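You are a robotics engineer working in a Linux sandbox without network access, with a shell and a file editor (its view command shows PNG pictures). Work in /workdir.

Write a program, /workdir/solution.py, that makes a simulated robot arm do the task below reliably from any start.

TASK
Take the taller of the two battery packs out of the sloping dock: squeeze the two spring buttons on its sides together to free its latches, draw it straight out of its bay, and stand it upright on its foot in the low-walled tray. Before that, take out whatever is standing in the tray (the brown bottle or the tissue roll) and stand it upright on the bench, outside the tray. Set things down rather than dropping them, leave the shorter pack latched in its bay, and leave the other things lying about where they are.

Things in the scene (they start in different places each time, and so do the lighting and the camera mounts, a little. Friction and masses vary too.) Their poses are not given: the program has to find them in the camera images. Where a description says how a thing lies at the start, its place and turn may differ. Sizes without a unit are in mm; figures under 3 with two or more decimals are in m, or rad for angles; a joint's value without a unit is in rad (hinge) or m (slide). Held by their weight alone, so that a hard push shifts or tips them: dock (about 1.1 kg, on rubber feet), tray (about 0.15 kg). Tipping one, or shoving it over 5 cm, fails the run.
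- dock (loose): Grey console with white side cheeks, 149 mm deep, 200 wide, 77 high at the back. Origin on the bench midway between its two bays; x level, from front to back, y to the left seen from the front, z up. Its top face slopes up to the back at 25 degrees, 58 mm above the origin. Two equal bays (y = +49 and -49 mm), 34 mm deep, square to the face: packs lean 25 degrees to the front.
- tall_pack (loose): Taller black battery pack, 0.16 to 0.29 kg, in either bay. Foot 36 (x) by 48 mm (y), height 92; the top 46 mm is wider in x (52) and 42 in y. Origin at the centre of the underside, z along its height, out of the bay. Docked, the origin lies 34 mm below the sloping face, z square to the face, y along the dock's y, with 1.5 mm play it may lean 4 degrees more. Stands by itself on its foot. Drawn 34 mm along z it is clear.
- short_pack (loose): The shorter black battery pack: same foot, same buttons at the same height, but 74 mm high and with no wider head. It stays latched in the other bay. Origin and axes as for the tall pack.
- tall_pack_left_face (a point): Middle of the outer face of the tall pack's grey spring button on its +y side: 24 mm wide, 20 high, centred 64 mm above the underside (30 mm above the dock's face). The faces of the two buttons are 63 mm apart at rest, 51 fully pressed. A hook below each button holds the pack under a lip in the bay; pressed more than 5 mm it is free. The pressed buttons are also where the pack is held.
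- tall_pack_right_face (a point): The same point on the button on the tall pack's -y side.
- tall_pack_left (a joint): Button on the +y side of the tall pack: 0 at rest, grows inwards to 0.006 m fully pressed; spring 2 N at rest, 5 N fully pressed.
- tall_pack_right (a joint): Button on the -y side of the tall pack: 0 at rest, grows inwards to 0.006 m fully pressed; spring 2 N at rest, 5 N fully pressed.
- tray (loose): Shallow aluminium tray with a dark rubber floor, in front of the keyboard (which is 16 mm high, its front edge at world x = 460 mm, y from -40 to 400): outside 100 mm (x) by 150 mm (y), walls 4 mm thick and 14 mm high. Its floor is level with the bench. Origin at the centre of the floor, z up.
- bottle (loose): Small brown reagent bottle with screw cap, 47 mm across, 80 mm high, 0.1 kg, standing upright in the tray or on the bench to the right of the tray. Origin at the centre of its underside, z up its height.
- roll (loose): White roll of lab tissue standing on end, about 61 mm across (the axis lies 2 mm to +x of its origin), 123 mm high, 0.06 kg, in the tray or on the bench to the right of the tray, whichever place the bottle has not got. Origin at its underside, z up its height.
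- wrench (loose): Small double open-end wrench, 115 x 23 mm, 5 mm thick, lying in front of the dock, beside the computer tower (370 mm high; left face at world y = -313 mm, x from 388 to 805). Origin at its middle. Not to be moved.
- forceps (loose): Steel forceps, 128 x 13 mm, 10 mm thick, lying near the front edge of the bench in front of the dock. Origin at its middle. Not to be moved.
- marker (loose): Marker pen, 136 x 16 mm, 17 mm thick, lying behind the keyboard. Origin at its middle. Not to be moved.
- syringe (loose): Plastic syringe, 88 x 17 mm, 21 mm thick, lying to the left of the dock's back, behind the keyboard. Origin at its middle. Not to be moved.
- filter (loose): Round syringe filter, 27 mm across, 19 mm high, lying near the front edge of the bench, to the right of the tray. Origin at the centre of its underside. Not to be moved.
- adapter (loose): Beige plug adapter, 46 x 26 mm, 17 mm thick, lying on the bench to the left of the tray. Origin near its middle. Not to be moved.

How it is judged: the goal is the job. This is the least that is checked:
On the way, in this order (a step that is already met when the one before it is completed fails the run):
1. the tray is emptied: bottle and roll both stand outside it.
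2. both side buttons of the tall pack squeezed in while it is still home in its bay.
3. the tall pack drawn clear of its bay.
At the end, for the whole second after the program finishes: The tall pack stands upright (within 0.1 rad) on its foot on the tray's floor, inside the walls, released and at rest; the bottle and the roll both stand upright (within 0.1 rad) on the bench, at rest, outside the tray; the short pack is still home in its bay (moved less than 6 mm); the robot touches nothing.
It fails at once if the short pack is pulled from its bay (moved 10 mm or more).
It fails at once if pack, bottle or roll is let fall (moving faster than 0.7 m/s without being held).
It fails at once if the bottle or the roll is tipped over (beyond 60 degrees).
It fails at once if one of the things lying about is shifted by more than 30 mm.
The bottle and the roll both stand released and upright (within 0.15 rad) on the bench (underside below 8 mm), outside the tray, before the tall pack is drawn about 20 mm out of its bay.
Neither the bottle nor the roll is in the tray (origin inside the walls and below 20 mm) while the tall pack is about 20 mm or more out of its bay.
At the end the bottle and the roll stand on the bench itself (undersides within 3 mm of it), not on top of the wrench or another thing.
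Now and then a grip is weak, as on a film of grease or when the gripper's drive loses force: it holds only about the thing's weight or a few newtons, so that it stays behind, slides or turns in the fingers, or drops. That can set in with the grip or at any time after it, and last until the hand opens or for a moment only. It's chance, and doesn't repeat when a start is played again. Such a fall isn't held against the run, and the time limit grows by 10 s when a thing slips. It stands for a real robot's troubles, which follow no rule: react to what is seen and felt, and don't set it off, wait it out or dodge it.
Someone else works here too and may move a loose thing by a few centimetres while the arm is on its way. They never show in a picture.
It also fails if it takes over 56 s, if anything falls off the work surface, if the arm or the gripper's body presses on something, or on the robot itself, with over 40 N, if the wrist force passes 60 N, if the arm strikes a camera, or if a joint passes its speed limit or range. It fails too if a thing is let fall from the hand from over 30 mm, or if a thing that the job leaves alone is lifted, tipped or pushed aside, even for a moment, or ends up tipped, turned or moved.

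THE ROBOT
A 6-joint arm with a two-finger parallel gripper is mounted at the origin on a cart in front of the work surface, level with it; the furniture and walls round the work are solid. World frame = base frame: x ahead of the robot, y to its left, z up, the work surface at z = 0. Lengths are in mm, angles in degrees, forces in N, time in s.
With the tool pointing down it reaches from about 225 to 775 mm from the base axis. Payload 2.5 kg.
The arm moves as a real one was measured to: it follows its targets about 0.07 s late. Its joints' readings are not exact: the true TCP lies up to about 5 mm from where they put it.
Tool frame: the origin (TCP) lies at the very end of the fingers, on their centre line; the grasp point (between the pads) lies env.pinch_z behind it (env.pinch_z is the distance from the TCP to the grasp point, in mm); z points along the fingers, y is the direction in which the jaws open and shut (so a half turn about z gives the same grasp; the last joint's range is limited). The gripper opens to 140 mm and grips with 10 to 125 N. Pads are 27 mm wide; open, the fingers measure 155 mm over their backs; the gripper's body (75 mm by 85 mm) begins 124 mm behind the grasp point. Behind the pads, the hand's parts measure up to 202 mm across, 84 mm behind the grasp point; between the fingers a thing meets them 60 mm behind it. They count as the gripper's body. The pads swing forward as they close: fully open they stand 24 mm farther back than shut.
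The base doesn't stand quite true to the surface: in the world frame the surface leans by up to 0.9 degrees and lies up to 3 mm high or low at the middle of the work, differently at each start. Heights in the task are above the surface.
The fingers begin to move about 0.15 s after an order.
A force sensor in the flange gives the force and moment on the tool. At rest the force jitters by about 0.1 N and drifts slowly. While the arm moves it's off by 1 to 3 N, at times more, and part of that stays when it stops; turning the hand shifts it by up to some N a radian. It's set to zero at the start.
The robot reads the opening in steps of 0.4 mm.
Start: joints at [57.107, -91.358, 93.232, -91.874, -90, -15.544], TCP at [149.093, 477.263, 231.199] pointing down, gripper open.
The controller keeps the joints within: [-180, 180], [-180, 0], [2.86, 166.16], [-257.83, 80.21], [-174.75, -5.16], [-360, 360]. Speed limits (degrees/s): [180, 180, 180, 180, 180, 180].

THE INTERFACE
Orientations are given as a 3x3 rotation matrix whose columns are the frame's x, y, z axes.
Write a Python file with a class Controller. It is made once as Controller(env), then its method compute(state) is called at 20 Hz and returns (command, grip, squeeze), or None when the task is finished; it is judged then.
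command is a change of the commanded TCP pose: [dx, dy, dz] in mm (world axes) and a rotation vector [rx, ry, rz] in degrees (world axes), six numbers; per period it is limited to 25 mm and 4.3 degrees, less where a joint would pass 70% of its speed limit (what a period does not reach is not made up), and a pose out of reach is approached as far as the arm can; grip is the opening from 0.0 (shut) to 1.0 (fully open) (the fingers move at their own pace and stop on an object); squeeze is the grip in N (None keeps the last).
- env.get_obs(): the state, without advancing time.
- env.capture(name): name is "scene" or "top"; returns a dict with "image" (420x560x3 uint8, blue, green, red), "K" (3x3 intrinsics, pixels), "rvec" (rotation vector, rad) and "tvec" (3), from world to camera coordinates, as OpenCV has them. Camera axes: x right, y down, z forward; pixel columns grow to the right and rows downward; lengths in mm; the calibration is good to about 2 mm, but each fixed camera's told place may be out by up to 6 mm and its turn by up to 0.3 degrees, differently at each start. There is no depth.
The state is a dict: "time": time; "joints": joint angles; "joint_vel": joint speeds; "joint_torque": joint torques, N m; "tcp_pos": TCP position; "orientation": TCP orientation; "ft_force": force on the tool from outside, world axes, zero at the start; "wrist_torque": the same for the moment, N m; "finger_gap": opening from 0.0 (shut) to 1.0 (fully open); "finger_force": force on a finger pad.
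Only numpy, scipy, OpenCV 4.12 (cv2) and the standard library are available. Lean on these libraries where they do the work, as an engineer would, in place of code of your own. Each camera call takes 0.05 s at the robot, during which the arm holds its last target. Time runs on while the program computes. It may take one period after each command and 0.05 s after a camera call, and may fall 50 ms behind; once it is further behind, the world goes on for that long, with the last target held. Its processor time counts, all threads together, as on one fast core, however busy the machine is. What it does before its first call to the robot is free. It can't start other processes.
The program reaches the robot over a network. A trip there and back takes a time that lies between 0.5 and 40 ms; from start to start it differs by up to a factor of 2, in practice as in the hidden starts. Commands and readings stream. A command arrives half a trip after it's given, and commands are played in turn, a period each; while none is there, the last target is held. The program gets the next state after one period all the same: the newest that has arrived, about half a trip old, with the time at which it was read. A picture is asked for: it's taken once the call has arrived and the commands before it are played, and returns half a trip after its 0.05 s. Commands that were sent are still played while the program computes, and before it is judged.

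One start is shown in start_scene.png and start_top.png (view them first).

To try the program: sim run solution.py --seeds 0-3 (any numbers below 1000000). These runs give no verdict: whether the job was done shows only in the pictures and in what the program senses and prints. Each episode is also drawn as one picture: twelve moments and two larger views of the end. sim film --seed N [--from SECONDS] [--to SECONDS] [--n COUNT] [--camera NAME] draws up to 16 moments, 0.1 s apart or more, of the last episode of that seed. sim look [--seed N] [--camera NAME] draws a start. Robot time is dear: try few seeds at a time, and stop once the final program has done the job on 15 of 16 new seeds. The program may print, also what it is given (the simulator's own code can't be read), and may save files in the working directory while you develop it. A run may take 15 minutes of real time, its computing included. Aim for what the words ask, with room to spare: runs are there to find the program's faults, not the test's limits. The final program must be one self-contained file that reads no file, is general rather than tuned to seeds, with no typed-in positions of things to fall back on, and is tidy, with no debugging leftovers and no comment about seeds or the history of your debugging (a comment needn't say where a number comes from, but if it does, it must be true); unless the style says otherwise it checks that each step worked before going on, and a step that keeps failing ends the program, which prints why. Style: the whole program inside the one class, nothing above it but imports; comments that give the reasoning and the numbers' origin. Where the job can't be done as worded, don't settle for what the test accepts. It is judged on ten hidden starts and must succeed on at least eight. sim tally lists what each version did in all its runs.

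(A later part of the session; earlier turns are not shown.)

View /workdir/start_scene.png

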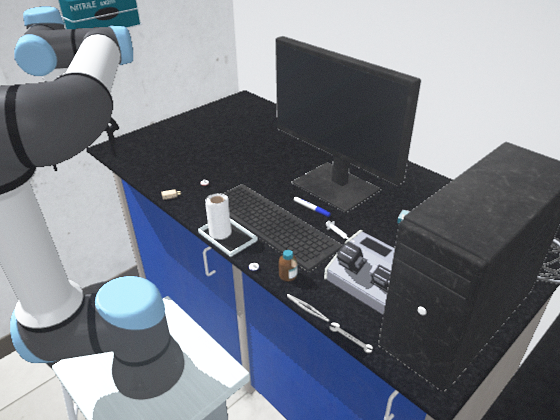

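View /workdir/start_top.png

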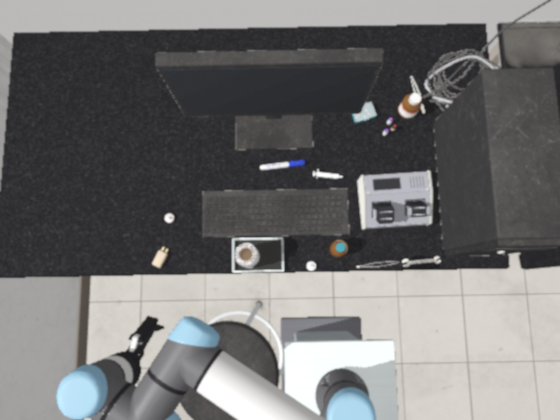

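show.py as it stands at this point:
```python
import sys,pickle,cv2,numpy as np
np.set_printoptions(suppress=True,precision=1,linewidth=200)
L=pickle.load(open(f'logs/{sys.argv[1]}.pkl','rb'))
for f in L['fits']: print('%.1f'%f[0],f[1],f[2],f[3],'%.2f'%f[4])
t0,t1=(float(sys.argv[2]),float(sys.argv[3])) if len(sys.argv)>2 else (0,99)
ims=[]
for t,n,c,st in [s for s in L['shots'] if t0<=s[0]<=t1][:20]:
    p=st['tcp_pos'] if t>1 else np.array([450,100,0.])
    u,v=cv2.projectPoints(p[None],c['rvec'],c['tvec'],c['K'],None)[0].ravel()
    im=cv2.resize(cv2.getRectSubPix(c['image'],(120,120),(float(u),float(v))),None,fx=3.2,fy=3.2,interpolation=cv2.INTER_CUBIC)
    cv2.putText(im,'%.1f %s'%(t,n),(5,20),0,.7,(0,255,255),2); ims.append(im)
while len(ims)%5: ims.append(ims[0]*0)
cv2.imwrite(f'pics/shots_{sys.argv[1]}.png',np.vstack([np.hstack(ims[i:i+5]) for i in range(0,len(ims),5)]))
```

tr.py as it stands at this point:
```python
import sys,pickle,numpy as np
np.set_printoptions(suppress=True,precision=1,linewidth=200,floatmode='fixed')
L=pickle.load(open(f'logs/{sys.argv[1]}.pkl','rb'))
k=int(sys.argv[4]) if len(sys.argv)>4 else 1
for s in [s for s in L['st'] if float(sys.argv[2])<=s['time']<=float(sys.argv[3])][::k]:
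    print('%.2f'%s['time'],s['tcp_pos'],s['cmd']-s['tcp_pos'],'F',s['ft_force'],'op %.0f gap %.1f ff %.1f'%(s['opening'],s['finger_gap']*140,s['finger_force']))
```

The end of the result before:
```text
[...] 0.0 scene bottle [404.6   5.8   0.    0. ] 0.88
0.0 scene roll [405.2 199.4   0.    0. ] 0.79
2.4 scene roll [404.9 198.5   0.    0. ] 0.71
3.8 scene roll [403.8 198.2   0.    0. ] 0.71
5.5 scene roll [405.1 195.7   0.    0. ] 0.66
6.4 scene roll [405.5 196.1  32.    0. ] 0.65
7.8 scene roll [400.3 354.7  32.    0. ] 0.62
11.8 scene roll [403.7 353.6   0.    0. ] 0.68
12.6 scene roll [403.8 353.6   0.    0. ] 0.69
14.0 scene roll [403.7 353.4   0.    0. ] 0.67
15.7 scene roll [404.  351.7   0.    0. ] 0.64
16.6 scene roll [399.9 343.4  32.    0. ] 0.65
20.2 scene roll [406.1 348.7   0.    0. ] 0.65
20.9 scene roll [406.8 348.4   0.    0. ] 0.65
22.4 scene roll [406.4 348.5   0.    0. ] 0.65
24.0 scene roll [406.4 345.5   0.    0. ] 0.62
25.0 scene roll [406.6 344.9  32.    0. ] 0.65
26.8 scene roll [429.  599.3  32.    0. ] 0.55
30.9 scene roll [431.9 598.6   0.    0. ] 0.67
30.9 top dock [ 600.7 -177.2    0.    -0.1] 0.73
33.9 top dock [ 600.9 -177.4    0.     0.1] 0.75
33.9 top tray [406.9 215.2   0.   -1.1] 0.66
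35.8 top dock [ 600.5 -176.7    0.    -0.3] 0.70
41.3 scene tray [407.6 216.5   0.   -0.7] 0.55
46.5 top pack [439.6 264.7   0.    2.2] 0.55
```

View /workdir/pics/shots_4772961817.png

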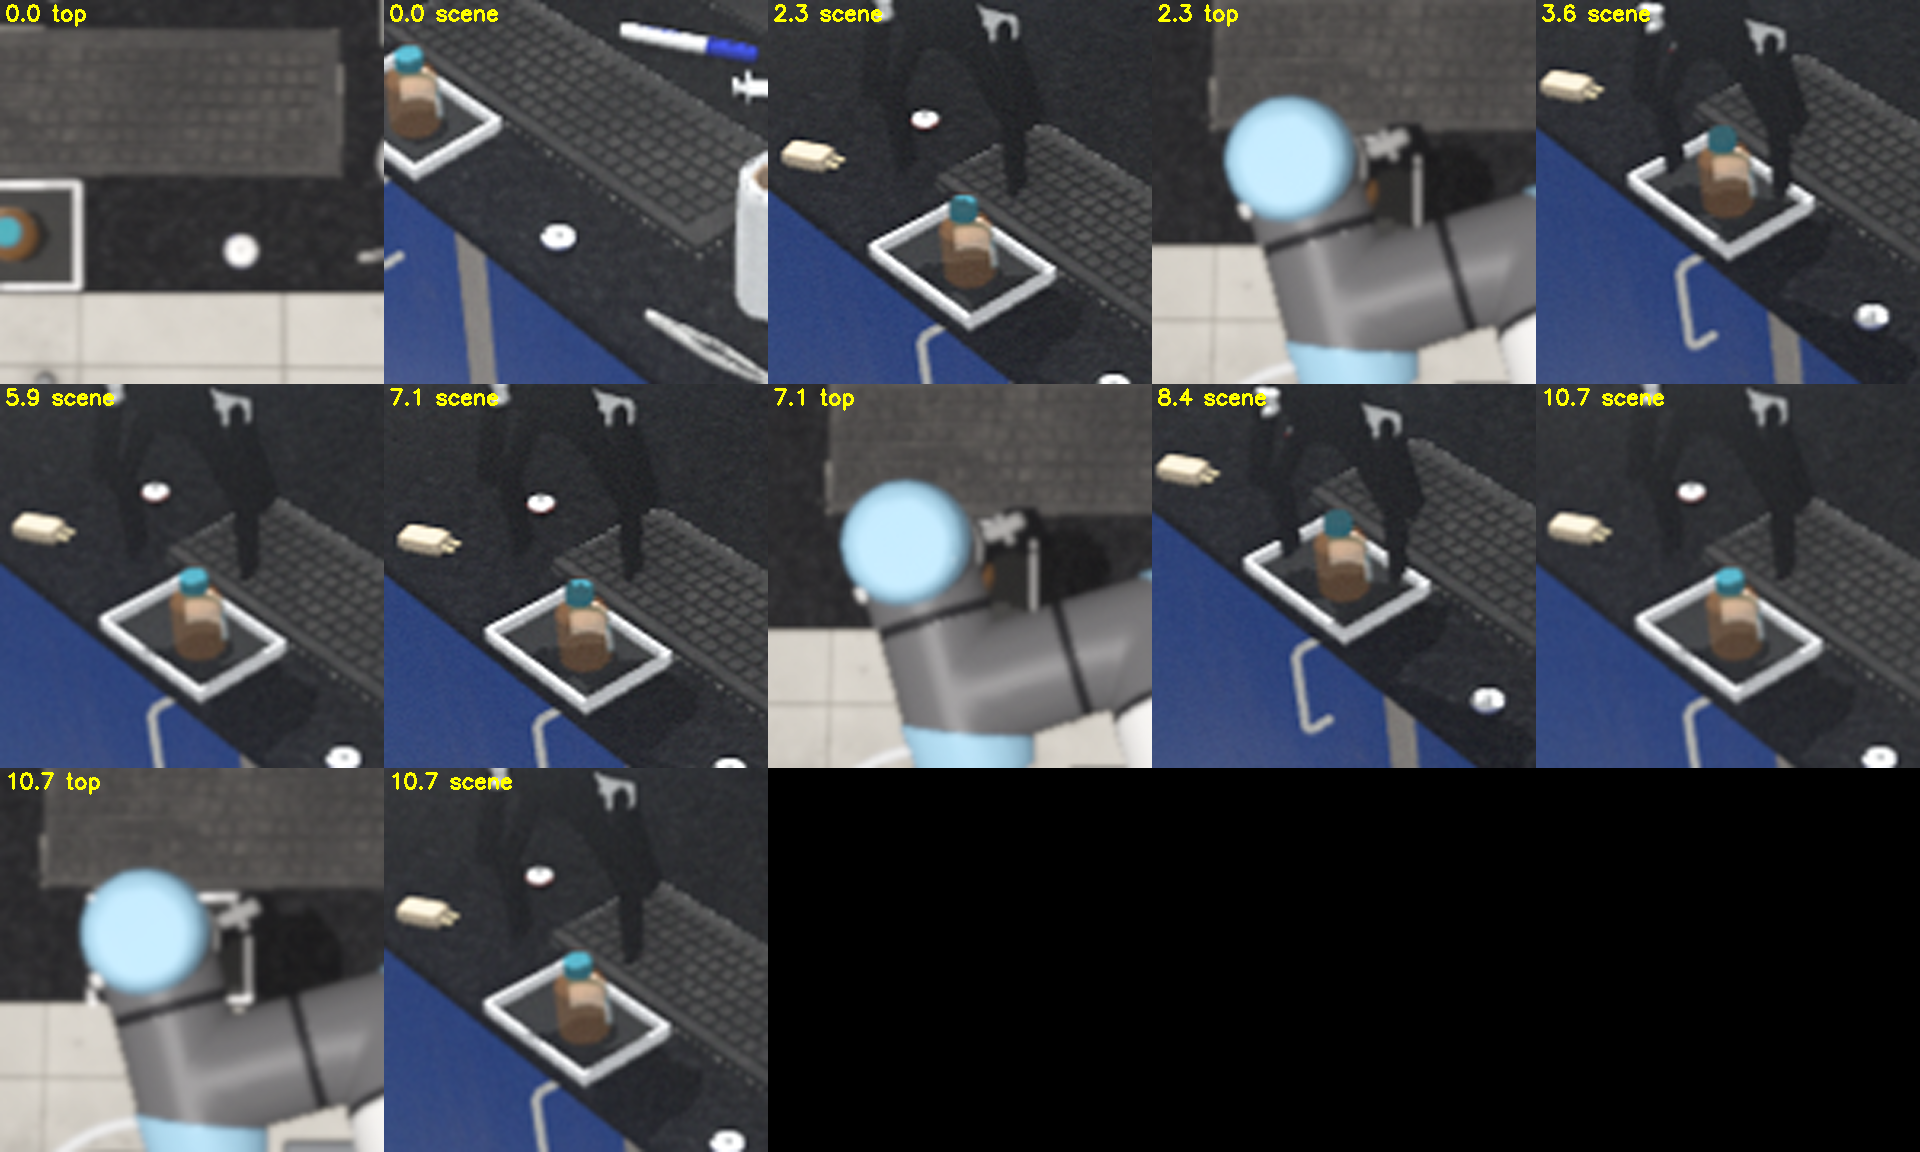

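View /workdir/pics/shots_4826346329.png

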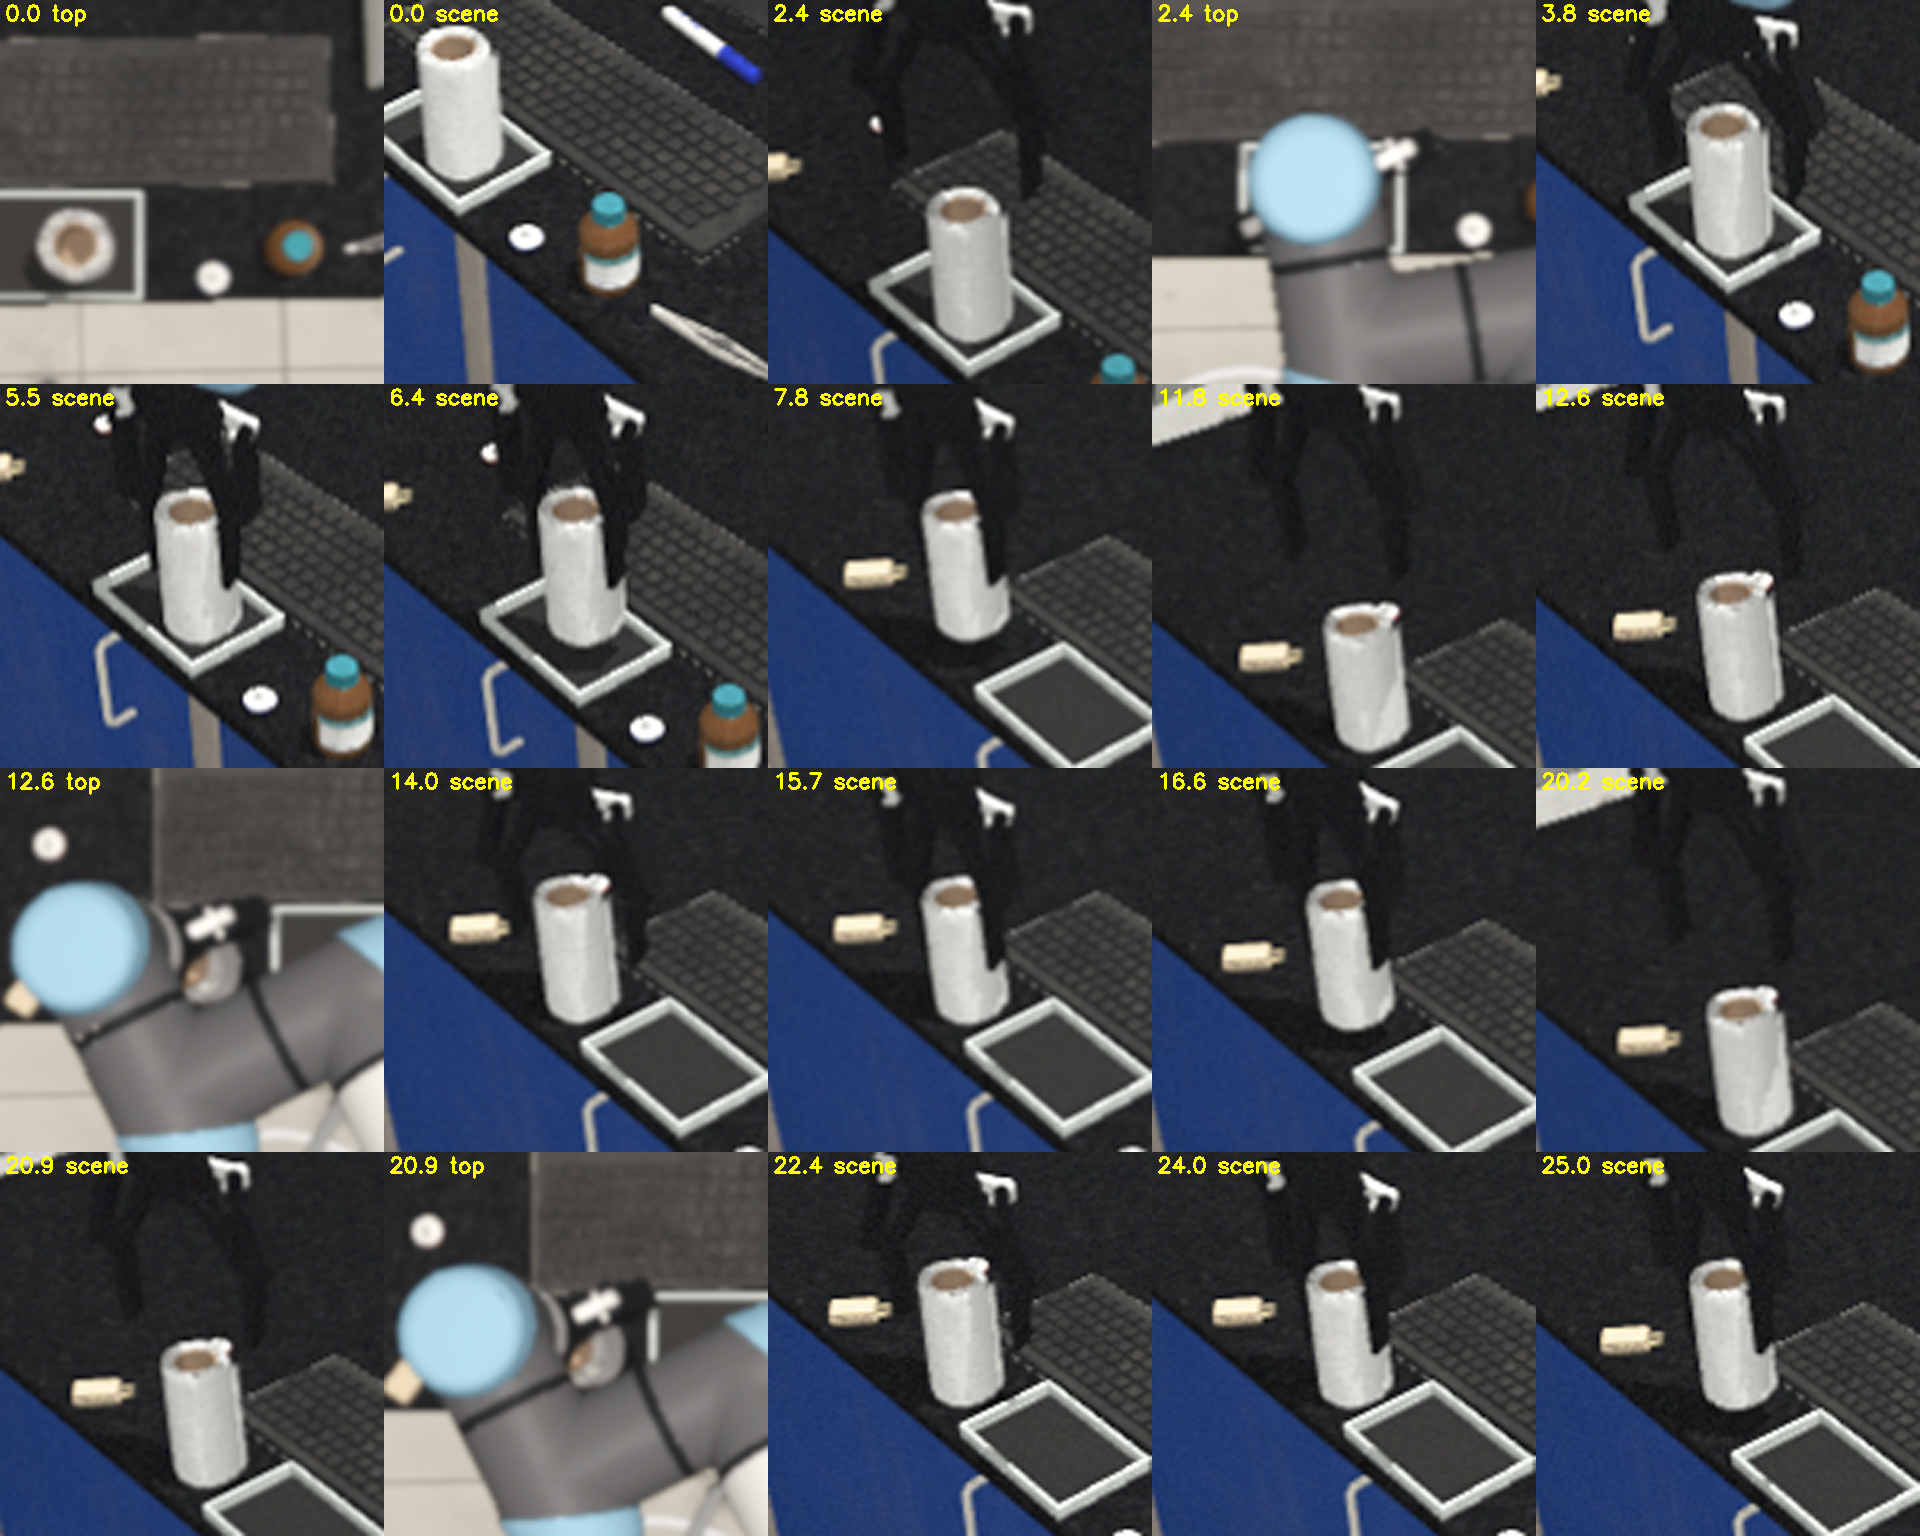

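```bash
cd /workdir; python3 show.py 4826346329 30 50 >/dev/null; python3 tr.py 4826346329 3.8 10.6 2; echo; python3 tr.py 4826346329 15.5 18.6 2; echo;python3 tr.py 4826346329 33.9 44.5 2
```

View /workdir/pics/shots_4826346329.png

```text
3.90 [403.0 197.5  54.2] [0.0 0.0 0.0] F [-5.9 -0.8  0.1] op 96 gap 116.1 ff 0.0
4.00 [403.0 197.5  54.2] [-0.0  0.0  0.0] F [-5.7 -0.7  0.0] op 77 gap 116.1 ff 0.0
4.10 [403.0 197.5  54.2] [ 0.0  0.0 -0.0] F [-5.9 -0.9 -0.6] op 77 gap 102.0 ff 0.0
4.20 [403.0 197.5  54.2] [ 0.0  0.0 -0.0] F [-5.7 -0.9 -0.3] op 77 gap 82.1 ff 0.0
4.30 [403.0 197.5  54.2] [0.0 0.0 0.0] F [-6.1 -0.8  0.0] op 77 gap 77.2 ff 0.0
4.40 [403.0 197.5  54.2] [ 0.0 -0.0  0.0] F [-5.8 -1.0  0.1] op 74 gap 77.2 ff 0.0
4.50 [403.0 197.5  54.2] [ 0.0 -0.0 -0.0] F [-5.6 -0.7  0.3] op 68 gap 77.2 ff 0.0
4.60 [403.0 197.5  54.2] [ 0.0 -0.0 -0.0] F [-5.5 -0.8 -0.3] op 62 gap 74.5 ff 0.0
4.70 [403.0 197.5  54.2] [ 0.0 -0.0  0.0] F [-6.2 -0.1 -0.1] op 56 gap 68.8 ff 0.0
4.80 [403.0 197.5  54.2] [-0.0 -0.0 -0.0] F [-5.9 -0.2  0.1] op 50 gap 62.6 ff 0.0
4.90 [403.2 197.6  54.4] [-0.2 -0.1 -0.2] F [-5.9 -1.1  3.2] op 44 gap 60.4 ff 24.9
5.00 [403.2 197.6  54.4] [-0.2 -0.1 -0.2] F [-5.9 -1.2  2.8] op 38 gap 60.4 ff 24.9
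5.10 [403.2 197.6  54.4] [-0.2 -0.1 -0.2] F [-5.8 -0.7  2.4] op 36 gap 60.4 ff 24.9
5.20 [403.2 197.6  54.4] [-0.2 -0.1 -0.2] F [-5.8 -0.9  2.7] op 36 gap 60.4 ff 24.9
5.30 [403.2 197.6  54.4] [-0.2 -0.1 -0.2] F [-5.7 -1.2  2.8] op 36 gap 60.4 ff 24.9
5.40 [403.2 197.6  54.4] [-0.2 -0.1 -0.2] F [-5.9 -1.2  2.9] op 36 gap 60.4 ff 24.9
5.58 [403.2 197.6  54.4] [-0.2 -0.1 -0.2] F [-6.1 -0.9  3.1] op 36 gap 60.4 ff 24.9
5.68 [403.2 197.6  54.4] [-0.2 -0.1  2.8] F [-5.7 -1.0  2.4] op 36 gap 60.4 ff 24.9
5.78 [402.8 197.5  55.8] [0.2 0.0 8.4] F [-5.4 -1.1 -1.6] op 36 gap 60.4 ff 25.2
5.88 [402.8 197.5  61.3] [ 0.2  0.0 12.9] F [-6.1 -0.9 -1.8] op 36 gap 60.4 ff 25.2
5.98 [402.9 197.5  70.5] [ 0.1  0.0 11.5] F [-7.7 -2.1 -1.3] op 36 gap 60.4 ff 25.2
6.08 [403.1 197.5  79.4] [-0.1 -0.0  6.4] F [-4.8 -1.6  0.1] op 36 gap 60.4 ff 25.2
6.18 [403.1 197.5  84.7] [-0.1 -0.0  1.5] F [-6.0 -1.1 -0.4] op 36 gap 60.4 ff 25.2
6.28 [403.1 197.5  86.2] [-0.1 -0.0 -0.0] F [-6.2 -0.9 -1.2] op 36 gap 60.4 ff 25.2
6.38 [403.0 197.5  86.2] [ 0.0 -0.0  0.0] F [-6.4 -0.9 -1.3] op 36 gap 60.4 ff 25.2
6.57 [403.0 197.5  86.2] [-0.0  2.0  0.0] F [-6.1 -0.9 -1.1] op 36 gap 60.4 ff 25.2
6.67 [402.9 198.4  86.2] [-0.3 11.1  0.0] F [-6.5 -2.5 -0.3] op 36 gap 60.4 ff 25.2
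6.77 [402.7 205.4  86.1] [-0.7 22.1  0.1] F [-6.0 -3.3 -0.1] op 36 gap 60.4 ff 25.2
6.87 [402.3 220.5  86.2] [-0.9 27.0 -0.0] F [-4.6 -1.4 -0.8] op 36 gap 60.4 ff 25.2
6.97 [401.7 240.2  86.2] [-0.9 27.3 -0.0] F [-7.1 -0.8  0.5] op 36 gap 60.4 ff 25.2
7.07 [401.0 260.2  86.2] [-0.9 27.2  0.0] F [-5.3 -2.5 -0.6] op 36 gap 60.4 ff 25.2
7.17 [400.4 280.2  86.2] [-0.9 27.2  0.0] F [-6.5 -0.1 -1.1] op 36 gap 60.4 ff 25.2
7.27 [399.8 300.2  86.2] [-0.9 27.2  0.0] F [-5.7 -3.0 -0.9] op 36 gap 60.4 ff 25.2
7.37 [399.1 320.2  86.2] [-0.8 24.6  0.0] F [-6.9 -2.1  0.5] op 36 gap 60.4 ff 25.2
7.47 [398.5 339.0  86.2] [-0.5 15.3  0.0] F [-5.0 -1.4  0.8] op 36 gap 60.4 ff 25.2
7.57 [398.1 351.4  86.1] [-0.1  4.6  0.1] F [-6.4 -0.8 -0.8] op 36 gap 60.4 ff 25.2
7.67 [397.9 355.9  86.1] [0.1 0.1 0.1] F [-5.5 -1.7 -0.7] op 36 gap 60.4 ff 25.2
7.77 [397.9 356.1  86.1] [ 0.1 -0.1  0.1] F [-5.4 -1.7 -0.4] op 36 gap 60.4 ff 25.2
7.95 [398.0 356.0  86.1] [ 0.0  0.0 -1.6] F [-5.3 -1.8 -0.5] op 36 gap 60.4 ff 25.2
8.05 [398.0 356.0  85.3] [-0.0 -0.0 -5.4] F [-5.9 -1.0 -0.2] op 36 gap 60.4 ff 25.2
8.15 [398.0 356.0  81.7] [ 0.0 -0.0 -6.7] F [-5.3 -1.5  0.3] op 36 gap 60.4 ff 25.2
8.25 [398.0 356.0  76.7] [ 0.0  0.0 -6.8] F [-6.6 -0.9 -0.3] op 36 gap 60.4 ff 25.2
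8.35 [398.0 356.0  71.7] [ 0.0  0.0 -5.7] F [-6.2 -1.3 -0.2] op 36 gap 60.4 ff 25.2
8.45 [398.0 356.0  67.2] [ 0.0  0.0 -2.0] F [-5.2 -0.9 -1.0] op 36 gap 60.4 ff 25.2
8.55 [397.8 355.9  65.1] [0.2 0.1 0.1] F [-5.9 -0.8 -0.2] op 36 gap 60.4 ff 25.2
8.65 [397.9 356.0  65.1] [0.1 0.0 0.1] F [-6.0 -1.0 -0.2] op 36 gap 60.4 ff 25.2
8.75 [398.0 356.0  65.1] [0.0 0.0 0.1] F [-5.8 -1.2  0.1] op 36 gap 60.4 ff 25.2
8.85 [398.0 356.0  65.1] [ 0.0  0.0 -1.1] F [-5.9 -1.0 -0.1] op 36 gap 60.4 ff 25.2
8.95 [398.0 356.0  64.4] [ 0.0  0.0 -1.6] F [-6.1 -1.1 -0.3] op 36 gap 60.4 ff 25.2
9.05 [398.0 356.0  63.2] [ 0.0  0.0 -1.6] F [-5.5 -1.2 -0.5] op 36 gap 60.4 ff 25.2
9.15 [398.0 356.0  62.0] [ 0.0  0.0 -1.6] F [-5.5 -1.3  0.2] op 36 gap 60.4 ff 25.2
9.25 [398.0 356.0  60.8] [ 0.0  0.0 -1.6] F [-5.3 -1.0  0.1] op 36 gap 60.4 ff 25.2
9.35 [398.0 356.0  59.6] [ 0.0  0.0 -1.6] F [-6.0 -1.3 -0.0] op 36 gap 60.4 ff 25.2
9.45 [398.0 356.0  58.4] [ 0.0  0.0 -1.6] F [-6.0 -1.1 -0.1] op 36 gap 60.4 ff 25.2
9.55 [398.0 356.0  57.2] [ 0.0  0.0 -1.6] F [-5.5 -0.8  0.0] op 36 gap 60.4 ff 25.2
9.65 [398.0 356.0  56.0] [ 0.0  0.0 -1.6] F [-5.6 -1.3  0.1] op 36 gap 60.4 ff 25.2
9.75 [398.0 356.0  54.8] [ 0.0  0.0 -1.6] F [-5.7 -1.0  0.7] op 36 gap 60.4 ff 25.2
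9.85 [398.4 356.2  54.2] [-0.4 -0.2  0.1] F [-7.9 -2.7 15.4] op 41 gap 60.4 ff 25.9
9.95 [398.1 356.1  54.4] [-0.1 -0.1 -0.1] F [-6.2 -1.1  0.6] op 51 gap 60.4 ff 25.2
10.05 [398.1 356.1  54.4] [-0.1 -0.1 -0.1] F [-5.8 -0.8  1.5] op 61 gap 60.4 ff 25.2
10.15 [398.1 356.1  54.4] [-0.1 -0.1 -0.1] F [-5.7 -1.0  1.3] op 71 gap 60.4 ff 25.2
10.25 [398.1 356.0  54.4] [-0.1 -0.0 -0.1] F [-6.0 -1.4 -0.2] op 81 gap 61.1 ff 4.8
10.35 [398.0 356.0  54.3] [ 0.0  0.0 -0.0] F [-6.3 -1.4  0.5] op 91 gap 69.5 ff 0.0
10.45 [398.0 356.0  54.3] [0.0 0.0 0.0] F [-6.0 -1.0  0.5] op 96 gap 79.5 ff 0.0
10.55 [398.0 356.0  54.3] [-0.0  0.0  0.0] F [-5.8 -1.2  0.5] op 96 gap 89.4 ff 0.0

15.51 [401.6 351.8  54.3] [-0.1 -0.1 -0.1] F [-5.6 -1.0  1.4] op 36 gap 60.4 ff 25.6
15.61 [401.5 351.8  54.3] [-0.0 -0.0 -0.1] F [-5.7 -1.1  0.4] op 36 gap 60.7 ff 5.6
15.78 [401.5 351.8  54.2] [-0.0 -0.0 -0.0] F [-6.1 -1.4  0.2] op 36 gap 60.7 ff 4.8
15.88 [401.5 351.8  54.2] [-0.0 -0.0  3.0] F [-5.9 -1.2  0.1] op 36 gap 60.7 ff 4.8
15.98 [401.3 351.7  55.8] [0.2 0.1 8.4] F [-6.0 -1.4 -1.0] op 36 gap 60.7 ff 4.7
16.08 [401.3 351.6  61.3] [ 0.2  0.1 12.9] F [-6.1 -2.3 -2.1] op 36 gap 60.4 ff 28.5
16.18 [401.4 351.7  70.4] [ 0.1  0.1 11.6] F [-6.9 -0.3 -0.9] op 36 gap 60.4 ff 28.5
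16.28 [401.6 351.8  79.4] [-0.1 -0.0  6.4] F [-5.7 -0.7 -1.1] op 36 gap 60.4 ff 28.5
16.38 [401.6 351.8  84.8] [-0.1 -0.1  1.4] F [-5.6 -1.4 -0.5] op 36 gap 60.4 ff 28.5
16.48 [401.6 351.8  86.2] [-0.1 -0.0 -0.0] F [-6.0 -1.7 -0.7] op 36 gap 60.4 ff 28.5
16.58 [401.5 351.7  86.2] [0.0 0.0 0.0] F [-5.8 -1.4 -1.1] op 36 gap 60.4 ff 28.5
16.77 [401.5 351.7  86.1] [ 0.0  0.0 -1.6] F [-6.0 -1.4 -0.8] op 36 gap 60.4 ff 28.5
16.87 [401.5 351.8  85.3] [-0.0 -0.0 -5.4] F [-5.6 -1.1 -0.6] op 36 gap 60.4 ff 28.5
16.97 [401.5 351.7  81.7] [ 0.0 -0.0 -6.7] F [-6.1 -1.9  0.8] op 36 gap 60.4 ff 28.5
17.07 [401.5 351.7  76.7] [ 0.0  0.0 -6.8] F [-6.4 -1.1 -0.5] op 36 gap 60.4 ff 28.5
17.17 [401.5 351.7  71.7] [ 0.0  0.0 -5.7] F [-5.5 -0.6 -0.0] op 36 gap 60.4 ff 28.5
17.27 [401.4 351.7  67.2] [ 0.0  0.0 -2.0] F [-5.8 -1.7 -0.9] op 36 gap 60.4 ff 28.5
17.37 [401.3 351.7  65.1] [0.2 0.1 0.1] F [-5.3 -1.6 -1.1] op 36 gap 60.4 ff 28.5
17.47 [401.4 351.7  65.1] [0.1 0.0 0.1] F [-5.5 -1.2 -0.4] op 36 gap 60.4 ff 28.5
17.57 [401.4 351.7  65.1] [0.0 0.0 0.1] F [-5.5 -1.3 -0.2] op 36 gap 60.4 ff 28.5
17.67 [401.4 351.7  65.1] [ 0.0  0.0 -1.1] F [-5.7 -1.2 -0.3] op 36 gap 60.4 ff 28.5
17.77 [401.5 351.7  64.4] [ 0.0  0.0 -1.6] F [-6.0 -1.1 -0.2] op 36 gap 60.4 ff 28.5
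17.87 [401.5 351.7  63.2] [ 0.0  0.0 -1.6] F [-5.0 -0.8  0.1] op 36 gap 60.4 ff 28.5
17.97 [401.5 351.7  62.0] [ 0.0  0.0 -1.6] F [-5.4 -0.8 -0.1] op 36 gap 60.4 ff 28.5
18.07 [401.5 351.7  60.8] [ 0.0  0.0 -1.6] F [-5.6 -0.7  0.2] op 36 gap 60.4 ff 28.5
18.17 [401.4 351.7  59.6] [0.0 0.0 0.0] F [-6.5 -2.0  4.4] op 36 gap 60.4 ff 29.0
18.27 [401.7 351.9  59.6] [-0.2 -0.1  0.0] F [-6.1 -1.6  2.8] op 46 gap 60.4 ff 29.1
18.37 [401.5 351.8  59.6] [-0.1 -0.0 -0.1] F [-5.4 -1.5  0.9] op 56 gap 60.4 ff 28.8
18.47 [401.5 351.8  59.6] [-0.0 -0.0 -0.0] F [-5.7 -1.6  1.1] op 66 gap 60.4 ff 28.8
18.57 [401.5 351.8  59.6] [-0.0 -0.0 -0.0] F [-5.8 -1.3  1.2] op 76 gap 60.4 ff 28.8

33.93 [ 562.3 -226.0  140.6] [ 0.0 -0.1  0.2] F [-11.2   0.1  -1.8] op 80 gap 79.8 ff 0.0
34.19 [ 562.3 -226.1  140.8] [ 0.4  0.0 -0.9] F [-10.8   0.2  -2.3] op 80 gap 79.8 ff 0.0
34.29 [ 562.5 -226.1  140.5] [ 2.3  0.0 -5.1] F [-11.4  -0.1  -1.7] op 80 gap 79.8 ff 0.0
34.39 [ 564.1 -226.2  137.3] [  4.6   0.1 -10.1] F [-11.9  -0.1  -1.8] op 80 gap 79.8 ff 0.0
34.49 [ 567.3 -226.2  130.6] [  5.6   0.1 -12.4] F [-11.2   0.4  -1.6] op 80 gap 79.8 ff 0.0
34.59 [ 571.4 -226.1  121.5] [  5.7   0.0 -12.4] F [-11.2  -0.4  -1.8] op 80 gap 79.8 ff 0.0
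34.69 [ 575.6 -226.1  112.4] [  5.1   0.0 -11.0] F [-11.1  -0.4  -1.8] op 80 gap 79.8 ff 0.0
34.79 [ 579.4 -226.1  104.0] [ 4.0 -0.0 -8.5] F [-11.1  -0.3  -2.1] op 80 gap 79.8 ff 0.0
34.89 [ 582.4 -226.0   97.4] [ 3.1 -0.1 -6.4] F [-10.4  -0.9  -2.9] op 80 gap 79.8 ff 0.0
34.99 [ 584.7 -226.1   92.5] [ 2.9 -0.0 -6.1] F [-11.0  -0.9  -1.3] op 80 gap 79.8 ff 0.0
35.09 [ 586.9 -226.1   88.0] [ 2.9 -0.0 -6.1] F [-10.6  -0.1  -1.6] op 80 gap 79.8 ff 0.0
35.19 [ 589.0 -226.1   83.5] [ 2.9  0.0 -6.2] F [-11.0  -0.2  -2.3] op 80 gap 79.8 ff 0.0
35.29 [ 591.1 -226.1   79.0] [ 2.9  0.0 -6.2] F [-10.9   0.0  -2.6] op 80 gap 79.8 ff 0.0
35.39 [ 593.2 -226.1   74.5] [ 2.2  0.0 -4.8] F [-10.5   0.7  -2.6] op 80 gap 79.8 ff 0.0
35.49 [ 594.9 -226.1   70.7] [ 1.2 -0.0 -2.4] F [-10.8  -0.3  -1.6] op 80 gap 79.8 ff 0.0
35.59 [ 595.9 -226.1   68.6] [ 0.2 -0.0 -0.3] F [-11.1  -0.0  -2.4] op 80 gap 79.8 ff 0.0
35.69 [ 596.1 -226.1   68.2] [ 0.0 -0.0  0.1] F [-11.0   0.1  -2.0] op 80 gap 79.8 ff 0.0
35.79 [ 596.1 -226.1   68.3] [ 0.0 -0.0  0.0] F [-11.1  -0.1  -1.9] op 80 gap 79.8 ff 0.0
35.98 [ 596.1 -226.1   68.3] [-0.0 -0.0  0.0] F [-10.9   0.3  -2.3] op 80 gap 79.8 ff 0.0
36.08 [ 596.1 -226.1   68.3] [0.0 0.0 0.0] F [-11.0   0.1  -1.7] op 76 gap 79.8 ff 0.0
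36.17 [ 596.1 -226.1   68.3] [ 0.0  0.0 -0.0] F [-10.9   0.0  -1.9] op 72 gap 79.8 ff 0.0
36.27 [ 596.1 -226.1   68.3] [-0.0  0.0 -0.0] F [-11.1   0.1  -2.1] op 68 gap 76.4 ff 0.0
36.38 [ 596.1 -226.1   68.3] [-0.0  0.0 -0.0] F [-11.1   0.1  -1.6] op 64 gap 72.2 ff 0.0
36.48 [ 596.1 -226.1   68.3] [ 0.0 -0.0  0.0] F [-11.1   0.2  -2.2] op 60 gap 68.4 ff 0.0
36.58 [ 596.1 -226.0   68.3] [-0.0 -0.0 -0.0] F [-11.8   2.1  -0.4] op 56 gap 64.6 ff 0.8
36.67 [ 596.2 -226.0   68.4] [-0.1  0.2 -0.1] F [-14.2   0.3   2.3] op 52 gap 60.4 ff 2.7
36.77 [ 596.2 -226.0   68.6] [-0.1  0.2 -0.3] F [-14.9   0.7   3.4] op 48 gap 56.5 ff 3.6
36.88 [ 596.2 -226.0   68.7] [-0.1  0.2 -0.4] F [-16.0   0.6   5.1] op 44 gap 52.7 ff 4.6
36.98 [ 596.3 -225.6   69.0] [-0.2  0.6 -0.7] F [-22.5   5.7  12.4] op 40 gap 49.7 ff 28.2
37.08 [ 596.2 -225.5   69.0] [-0.1  0.7 -0.7] F [-19.3   0.9   9.0] op 36 gap 49.7 ff 28.4
37.17 [ 596.2 -225.3   69.0] [-0.1  0.5 -0.7] F [-17.7  -0.9   7.3] op 32 gap 49.7 ff 28.6
37.27 [ 596.2 -225.3   69.0] [-0.1  0.5 -0.7] F [-18.0  -0.3   7.7] op 30 gap 49.7 ff 28.7
37.38 [ 596.2 -225.4   69.0] [-0.1  0.5 -0.7] F [-18.2  -0.2   7.8] op 20 gap 49.7 ff 28.7
37.48 [ 596.2 -225.4   69.0] [-0.1  0.5 -0.7] F [-18.4  -0.4   7.9] op 20 gap 49.7 ff 28.7
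37.58 [ 596.2 -225.4   69.0] [-1.1  0.5  0.6] F [-18.0  -0.7   7.4] op 20 gap 49.7 ff 28.7
37.67 [ 595.6 -225.0   69.4] [-1.1  0.0  2.3] F [-6.2 -0.4 -4.4] op 20 gap 49.3 ff 30.1
37.77 [ 594.9 -224.9   71.0] [-1.2 -0.1  3.4] F [-6.6  0.1 -5.0] op 20 gap 49.3 ff 30.1
37.88 [ 594.1 -224.9   73.3] [-1.8 -0.1  4.6] F [-8.8 -0.2 -4.9] op 20 gap 49.3 ff 30.1
37.98 [ 592.8 -224.9   76.4] [-2.6 -0.1  6.0] F [-9.4  0.8 -5.2] op 20 gap 49.3 ff 30.1
38.08 [ 590.9 -224.8   80.4] [-3.5 -0.2  7.8] F [-9.5  0.6 -5.6] op 20 gap 49.3 ff 30.1
38.17 [ 588.4 -224.8   85.8] [-4.6 -0.2 10.2] F [-8.9  0.2 -4.7] op 20 gap 49.3 ff 30.1
38.27 [ 585.2 -224.8   92.9] [-4.8 -0.2 11.4] F [-6.7 -0.2 -5.3] op 20 gap 49.3 ff 30.1
38.38 [ 581.5 -224.9  101.1] [-5.0 -0.1 11.4] F [-9.8 -0.3 -3.5] op 20 gap 49.3 ff 30.2
38.48 [ 577.7 -224.9  109.1] [-5.0 -0.1 11.4] F [-10.5   0.4  -5.1] op 20 gap 49.3 ff 30.2
38.58 [ 573.9 -224.9  117.3] [-3.1 -0.1  7.4] F [-9.8  0.8 -5.6] op 20 gap 49.3 ff 30.2
38.67 [ 571.1 -225.1  124.1] [-1.3  0.1  2.8] F [-10.6   0.3  -3.8] op 20 gap 49.3 ff 30.2
38.77 [ 570.0 -224.9  125.7] [-2.7 -0.1  6.5] F [-10.2   0.6  -5.1] op 20 gap 49.3 ff 30.2
38.88 [ 567.9 -224.8  129.6] [-4.5 -0.2 10.9] F [-10.1  -0.5  -6.1] op 20 gap 49.3 ff 30.2
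38.98 [ 564.6 -224.8  136.8] [-6.5 -0.2 15.0] F [-11.3   0.4  -5.5] op 20 gap 49.3 ff 30.2
39.08 [ 559.8 -224.8  147.0] [-8.6  4.7 16.5] F [-10.9   0.6  -6.0] op 20 gap 49.3 ff 30.2
39.17 [ 553.5 -222.2  159.0] [-10.2  14.5  13.4] F [-10.4  -0.8  -4.2] op 20 gap 49.3 ff 30.2
39.27 [ 546.0 -212.7  169.0] [-11.5  24.7   9.4] F [-11.3  -1.1  -4.4] op 20 gap 49.3 ff 30.2
39.38 [ 537.5 -195.6  176.0] [-12.7  34.8   5.5] F [-10.8   0.0  -4.6] op 20 gap 49.3 ff 30.2
39.48 [ 528.2 -171.0  180.2] [-13.8  43.3   2.2] F [-10.6   0.7  -5.0] op 20 gap 49.3 ff 30.2
39.58 [ 518.1 -139.6  181.8] [-14.2  45.3   1.4] F [-10.7  -1.3  -5.5] op 20 gap 49.3 ff 30.2
39.67 [ 507.7 -106.2  182.6] [-14.2  45.2   1.3] F [-10.5   0.1  -3.9] op 20 gap 49.3 ff 30.1
39.77 [497.2 -72.7 183.4] [-14.2  45.2   1.3] F [-10.5   1.1  -1.7] op 20 gap 49.3 ff 30.1
39.88 [486.7 -39.3 184.2] [-14.2  45.2   1.3] F [-10.8  -1.6  -4.0] op 20 gap 49.3 ff 30.1
39.98 [476.2  -5.9 184.9] [-14.2  45.2   1.3] F [-9.7 -2.5 -3.9] op 20 gap 49.3 ff 30.1
40.08 [465.8  27.4 185.7] [-14.2  45.2   1.3] F [-11.2  -1.3  -4.9] op 20 gap 49.3 ff 30.1
40.17 [455.3  60.8 186.5] [-14.2  45.2   1.2] F [-10.4   1.6  -4.2] op 20 gap 49.3 ff 30.1
40.27 [444.8  94.2 187.3] [-14.2  45.2   1.2] F [-7.9  0.5 -2.2] op 20 gap 49.3 ff 30.1
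40.38 [434.4 127.5 188.0] [-13.1  41.7  -1.5] F [-8.4 -0.7 -2.1] op 20 gap 49.3 ff 30.1
40.48 [424.6 159.1 187.5] [-10.4  32.6  -8.7] F [-9.2  0.4 -2.4] op 20 gap 49.3 ff 30.2
40.58 [416.8 184.2 181.9] [ -7.3  22.4 -16.5] F [-9.7  0.8 -3.9] op 20 gap 49.3 ff 30.2
40.67 [411.2 201.8 170.4] [ -4.0  12.4 -24.2] F [-9.5  0.0 -2.8] op 20 gap 49.3 ff 30.2
40.77 [408.0 212.1 153.4] [ -1.2   3.2 -29.8] F [-8.7  2.6 -0.8] op 20 gap 49.3 ff 30.2
40.88 [406.9 215.2 131.4] [ -0.0   0.0 -25.8] F [-9.9  1.5 -1.3] op 20 gap 49.3 ff 30.1
40.98 [406.5 215.3 111.4] [  0.3  -0.0 -18.1] F [-7.8  0.7 -0.9] op 20 gap 49.3 ff 30.1
41.08 [406.4 215.2  97.0] [  0.4   0.1 -10.5] F [-8.7  0.9 -2.2] op 20 gap 49.3 ff 30.1
41.17 [406.4 215.2  88.3] [ 0.4  0.1 -3.1] F [-7.9 -0.1 -3.2] op 20 gap 49.3 ff 30.1
41.27 [406.4 215.2  85.0] [0.4 0.1 0.2] F [-8.6  0.2 -2.2] op 20 gap 49.3 ff 30.1
41.45 [406.6 215.2  85.0] [ 0.2  0.0 -0.2] F [-9.1  0.2 -1.4] op 20 gap 49.3 ff 30.1
41.55 [406.7 215.2  84.8] [ 0.1  0.0 -3.4] F [-9.4  0.3 -1.0] op 20 gap 49.3 ff 30.1
41.65 [406.8 215.2  82.7] [ 0.1  0.0 -6.3] F [-9.5  0.4 -2.0] op 20 gap 49.3 ff 30.1
41.75 [406.7 215.2  78.1] [ 0.1  0.0 -6.7] F [-9.0 -0.1 -1.2] op 20 gap 49.3 ff 30.1
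41.85 [406.7 215.2  73.1] [ 0.2  0.0 -6.6] F [-9.2 -0.1 -2.0] op 20 gap 49.3 ff 30.1
41.95 [406.7 215.2  68.1] [ 0.2  0.0 -6.6] F [-9.1  0.1 -1.6] op 20 gap 49.3 ff 30.1
42.05 [406.7 215.2  63.1] [ 0.2  0.0 -5.9] F [-8.6  0.4 -1.8] op 20 gap 49.3 ff 30.1
42.15 [406.6 215.2  58.3] [ 0.2  0.1 -2.1] F [-9.0  0.2 -1.7] op 20 gap 49.3 ff 30.1
42.25 [406.5 215.2  56.1] [0.3 0.1 0.1] F [-9.1  0.0 -2.3] op 20 gap 49.3 ff 30.1
42.35 [406.6 215.2  56.0] [0.2 0.0 0.2] F [-9.0  0.0 -1.8] op 20 gap 49.3 ff 30.1
42.45 [406.6 215.2  56.0] [0.2 0.0 0.2] F [-9.3  0.1 -1.6] op 20 gap 49.3 ff 30.1
42.55 [406.6 215.2  56.0] [ 0.2  0.0 -1.0] F [-8.8  0.2 -1.9] op 20 gap 49.3 ff 30.1
42.65 [406.7 215.2  55.3] [ 0.2  0.0 -1.5] F [-9.3 -0.0 -1.9] op 20 gap 49.3 ff 30.1
42.75 [406.6 215.2  54.0] [ 0.2  0.0 -1.4] F [-9.1  0.0 -2.0] op 20 gap 49.3 ff 30.1
42.85 [406.6 215.2  52.8] [ 0.2  0.0 -1.4] F [-9.4 -0.6 -2.2] op 20 gap 49.3 ff 30.1
42.95 [406.6 215.2  51.6] [ 0.2  0.0 -1.4] F [-9.2  0.2 -2.2] op 20 gap 49.3 ff 30.1
43.05 [406.6 215.2  50.4] [ 0.2  0.0 -1.4] F [-9.2 -0.4 -2.0] op 20 gap 49.3 ff 30.1
43.15 [406.6 215.2  49.2] [ 0.2  0.0 -1.4] F [-9.7  0.3 -1.8] op 20 gap 49.3 ff 30.1
43.25 [406.6 215.2  48.0] [ 0.2  0.0 -1.4] F [-9.3  0.6 -2.2] op 20 gap 49.3 ff 30.1
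43.35 [407.0 215.3  47.4] [-0.2 -0.1  0.1] F [-14.1  -0.5  17.3] op 23 gap 49.3 ff 31.6
43.45 [406.9 215.3  47.6] [-0.1 -0.0 -0.1] F [-8.5  0.5 -0.7] op 29 gap 49.3 ff 30.3
43.55 [407.0 215.3  47.6] [-0.1 -0.0 -0.1] F [-8.3  0.7  0.2] op 35 gap 49.3 ff 30.3
43.65 [407.0 215.3  47.6] [-0.1 -0.0 -0.1] F [-8.2  0.6  0.6] op 41 gap 49.3 ff 30.3
43.75 [407.0 215.3  47.6] [-0.1 -0.0 -0.1] F [-8.2  0.4  0.3] op 47 gap 49.3 ff 30.3
43.85 [407.0 215.3  47.6] [-0.1 -0.0 -0.1] F [-7.9  0.6  0.5] op 53 gap 49.3 ff 30.3
43.95 [407.0 215.3  47.6] [-0.1 -0.0 -0.1] F [-8.0  0.3  0.4] op 59 gap 49.3 ff 30.3
44.05 [406.8 215.2  47.4] [0.1 0.0 0.1] F [-9.4  0.3 -1.9] op 65 gap 52.3 ff 4.6
44.15 [406.6 215.2  47.3] [0.2 0.0 0.2] F [-8.7  0.5 -2.3] op 71 gap 58.4 ff 3.2
44.25 [406.7 215.2  47.3] [0.2 0.0 0.2] F [-8.7  0.3  0.2] op 77 gap 64.2 ff 0.0
44.35 [406.8 215.2  47.5] [0.0 0.0 0.0] F [-8.8  0.3 -0.0] op 83 gap 70.3 ff 0.0
44.45 [406.8 215.2  47.5] [ 0.0 -0.0  0.0] F [-8.7  0.3  0.1] op 85 gap 76.4 ff 0.0
```

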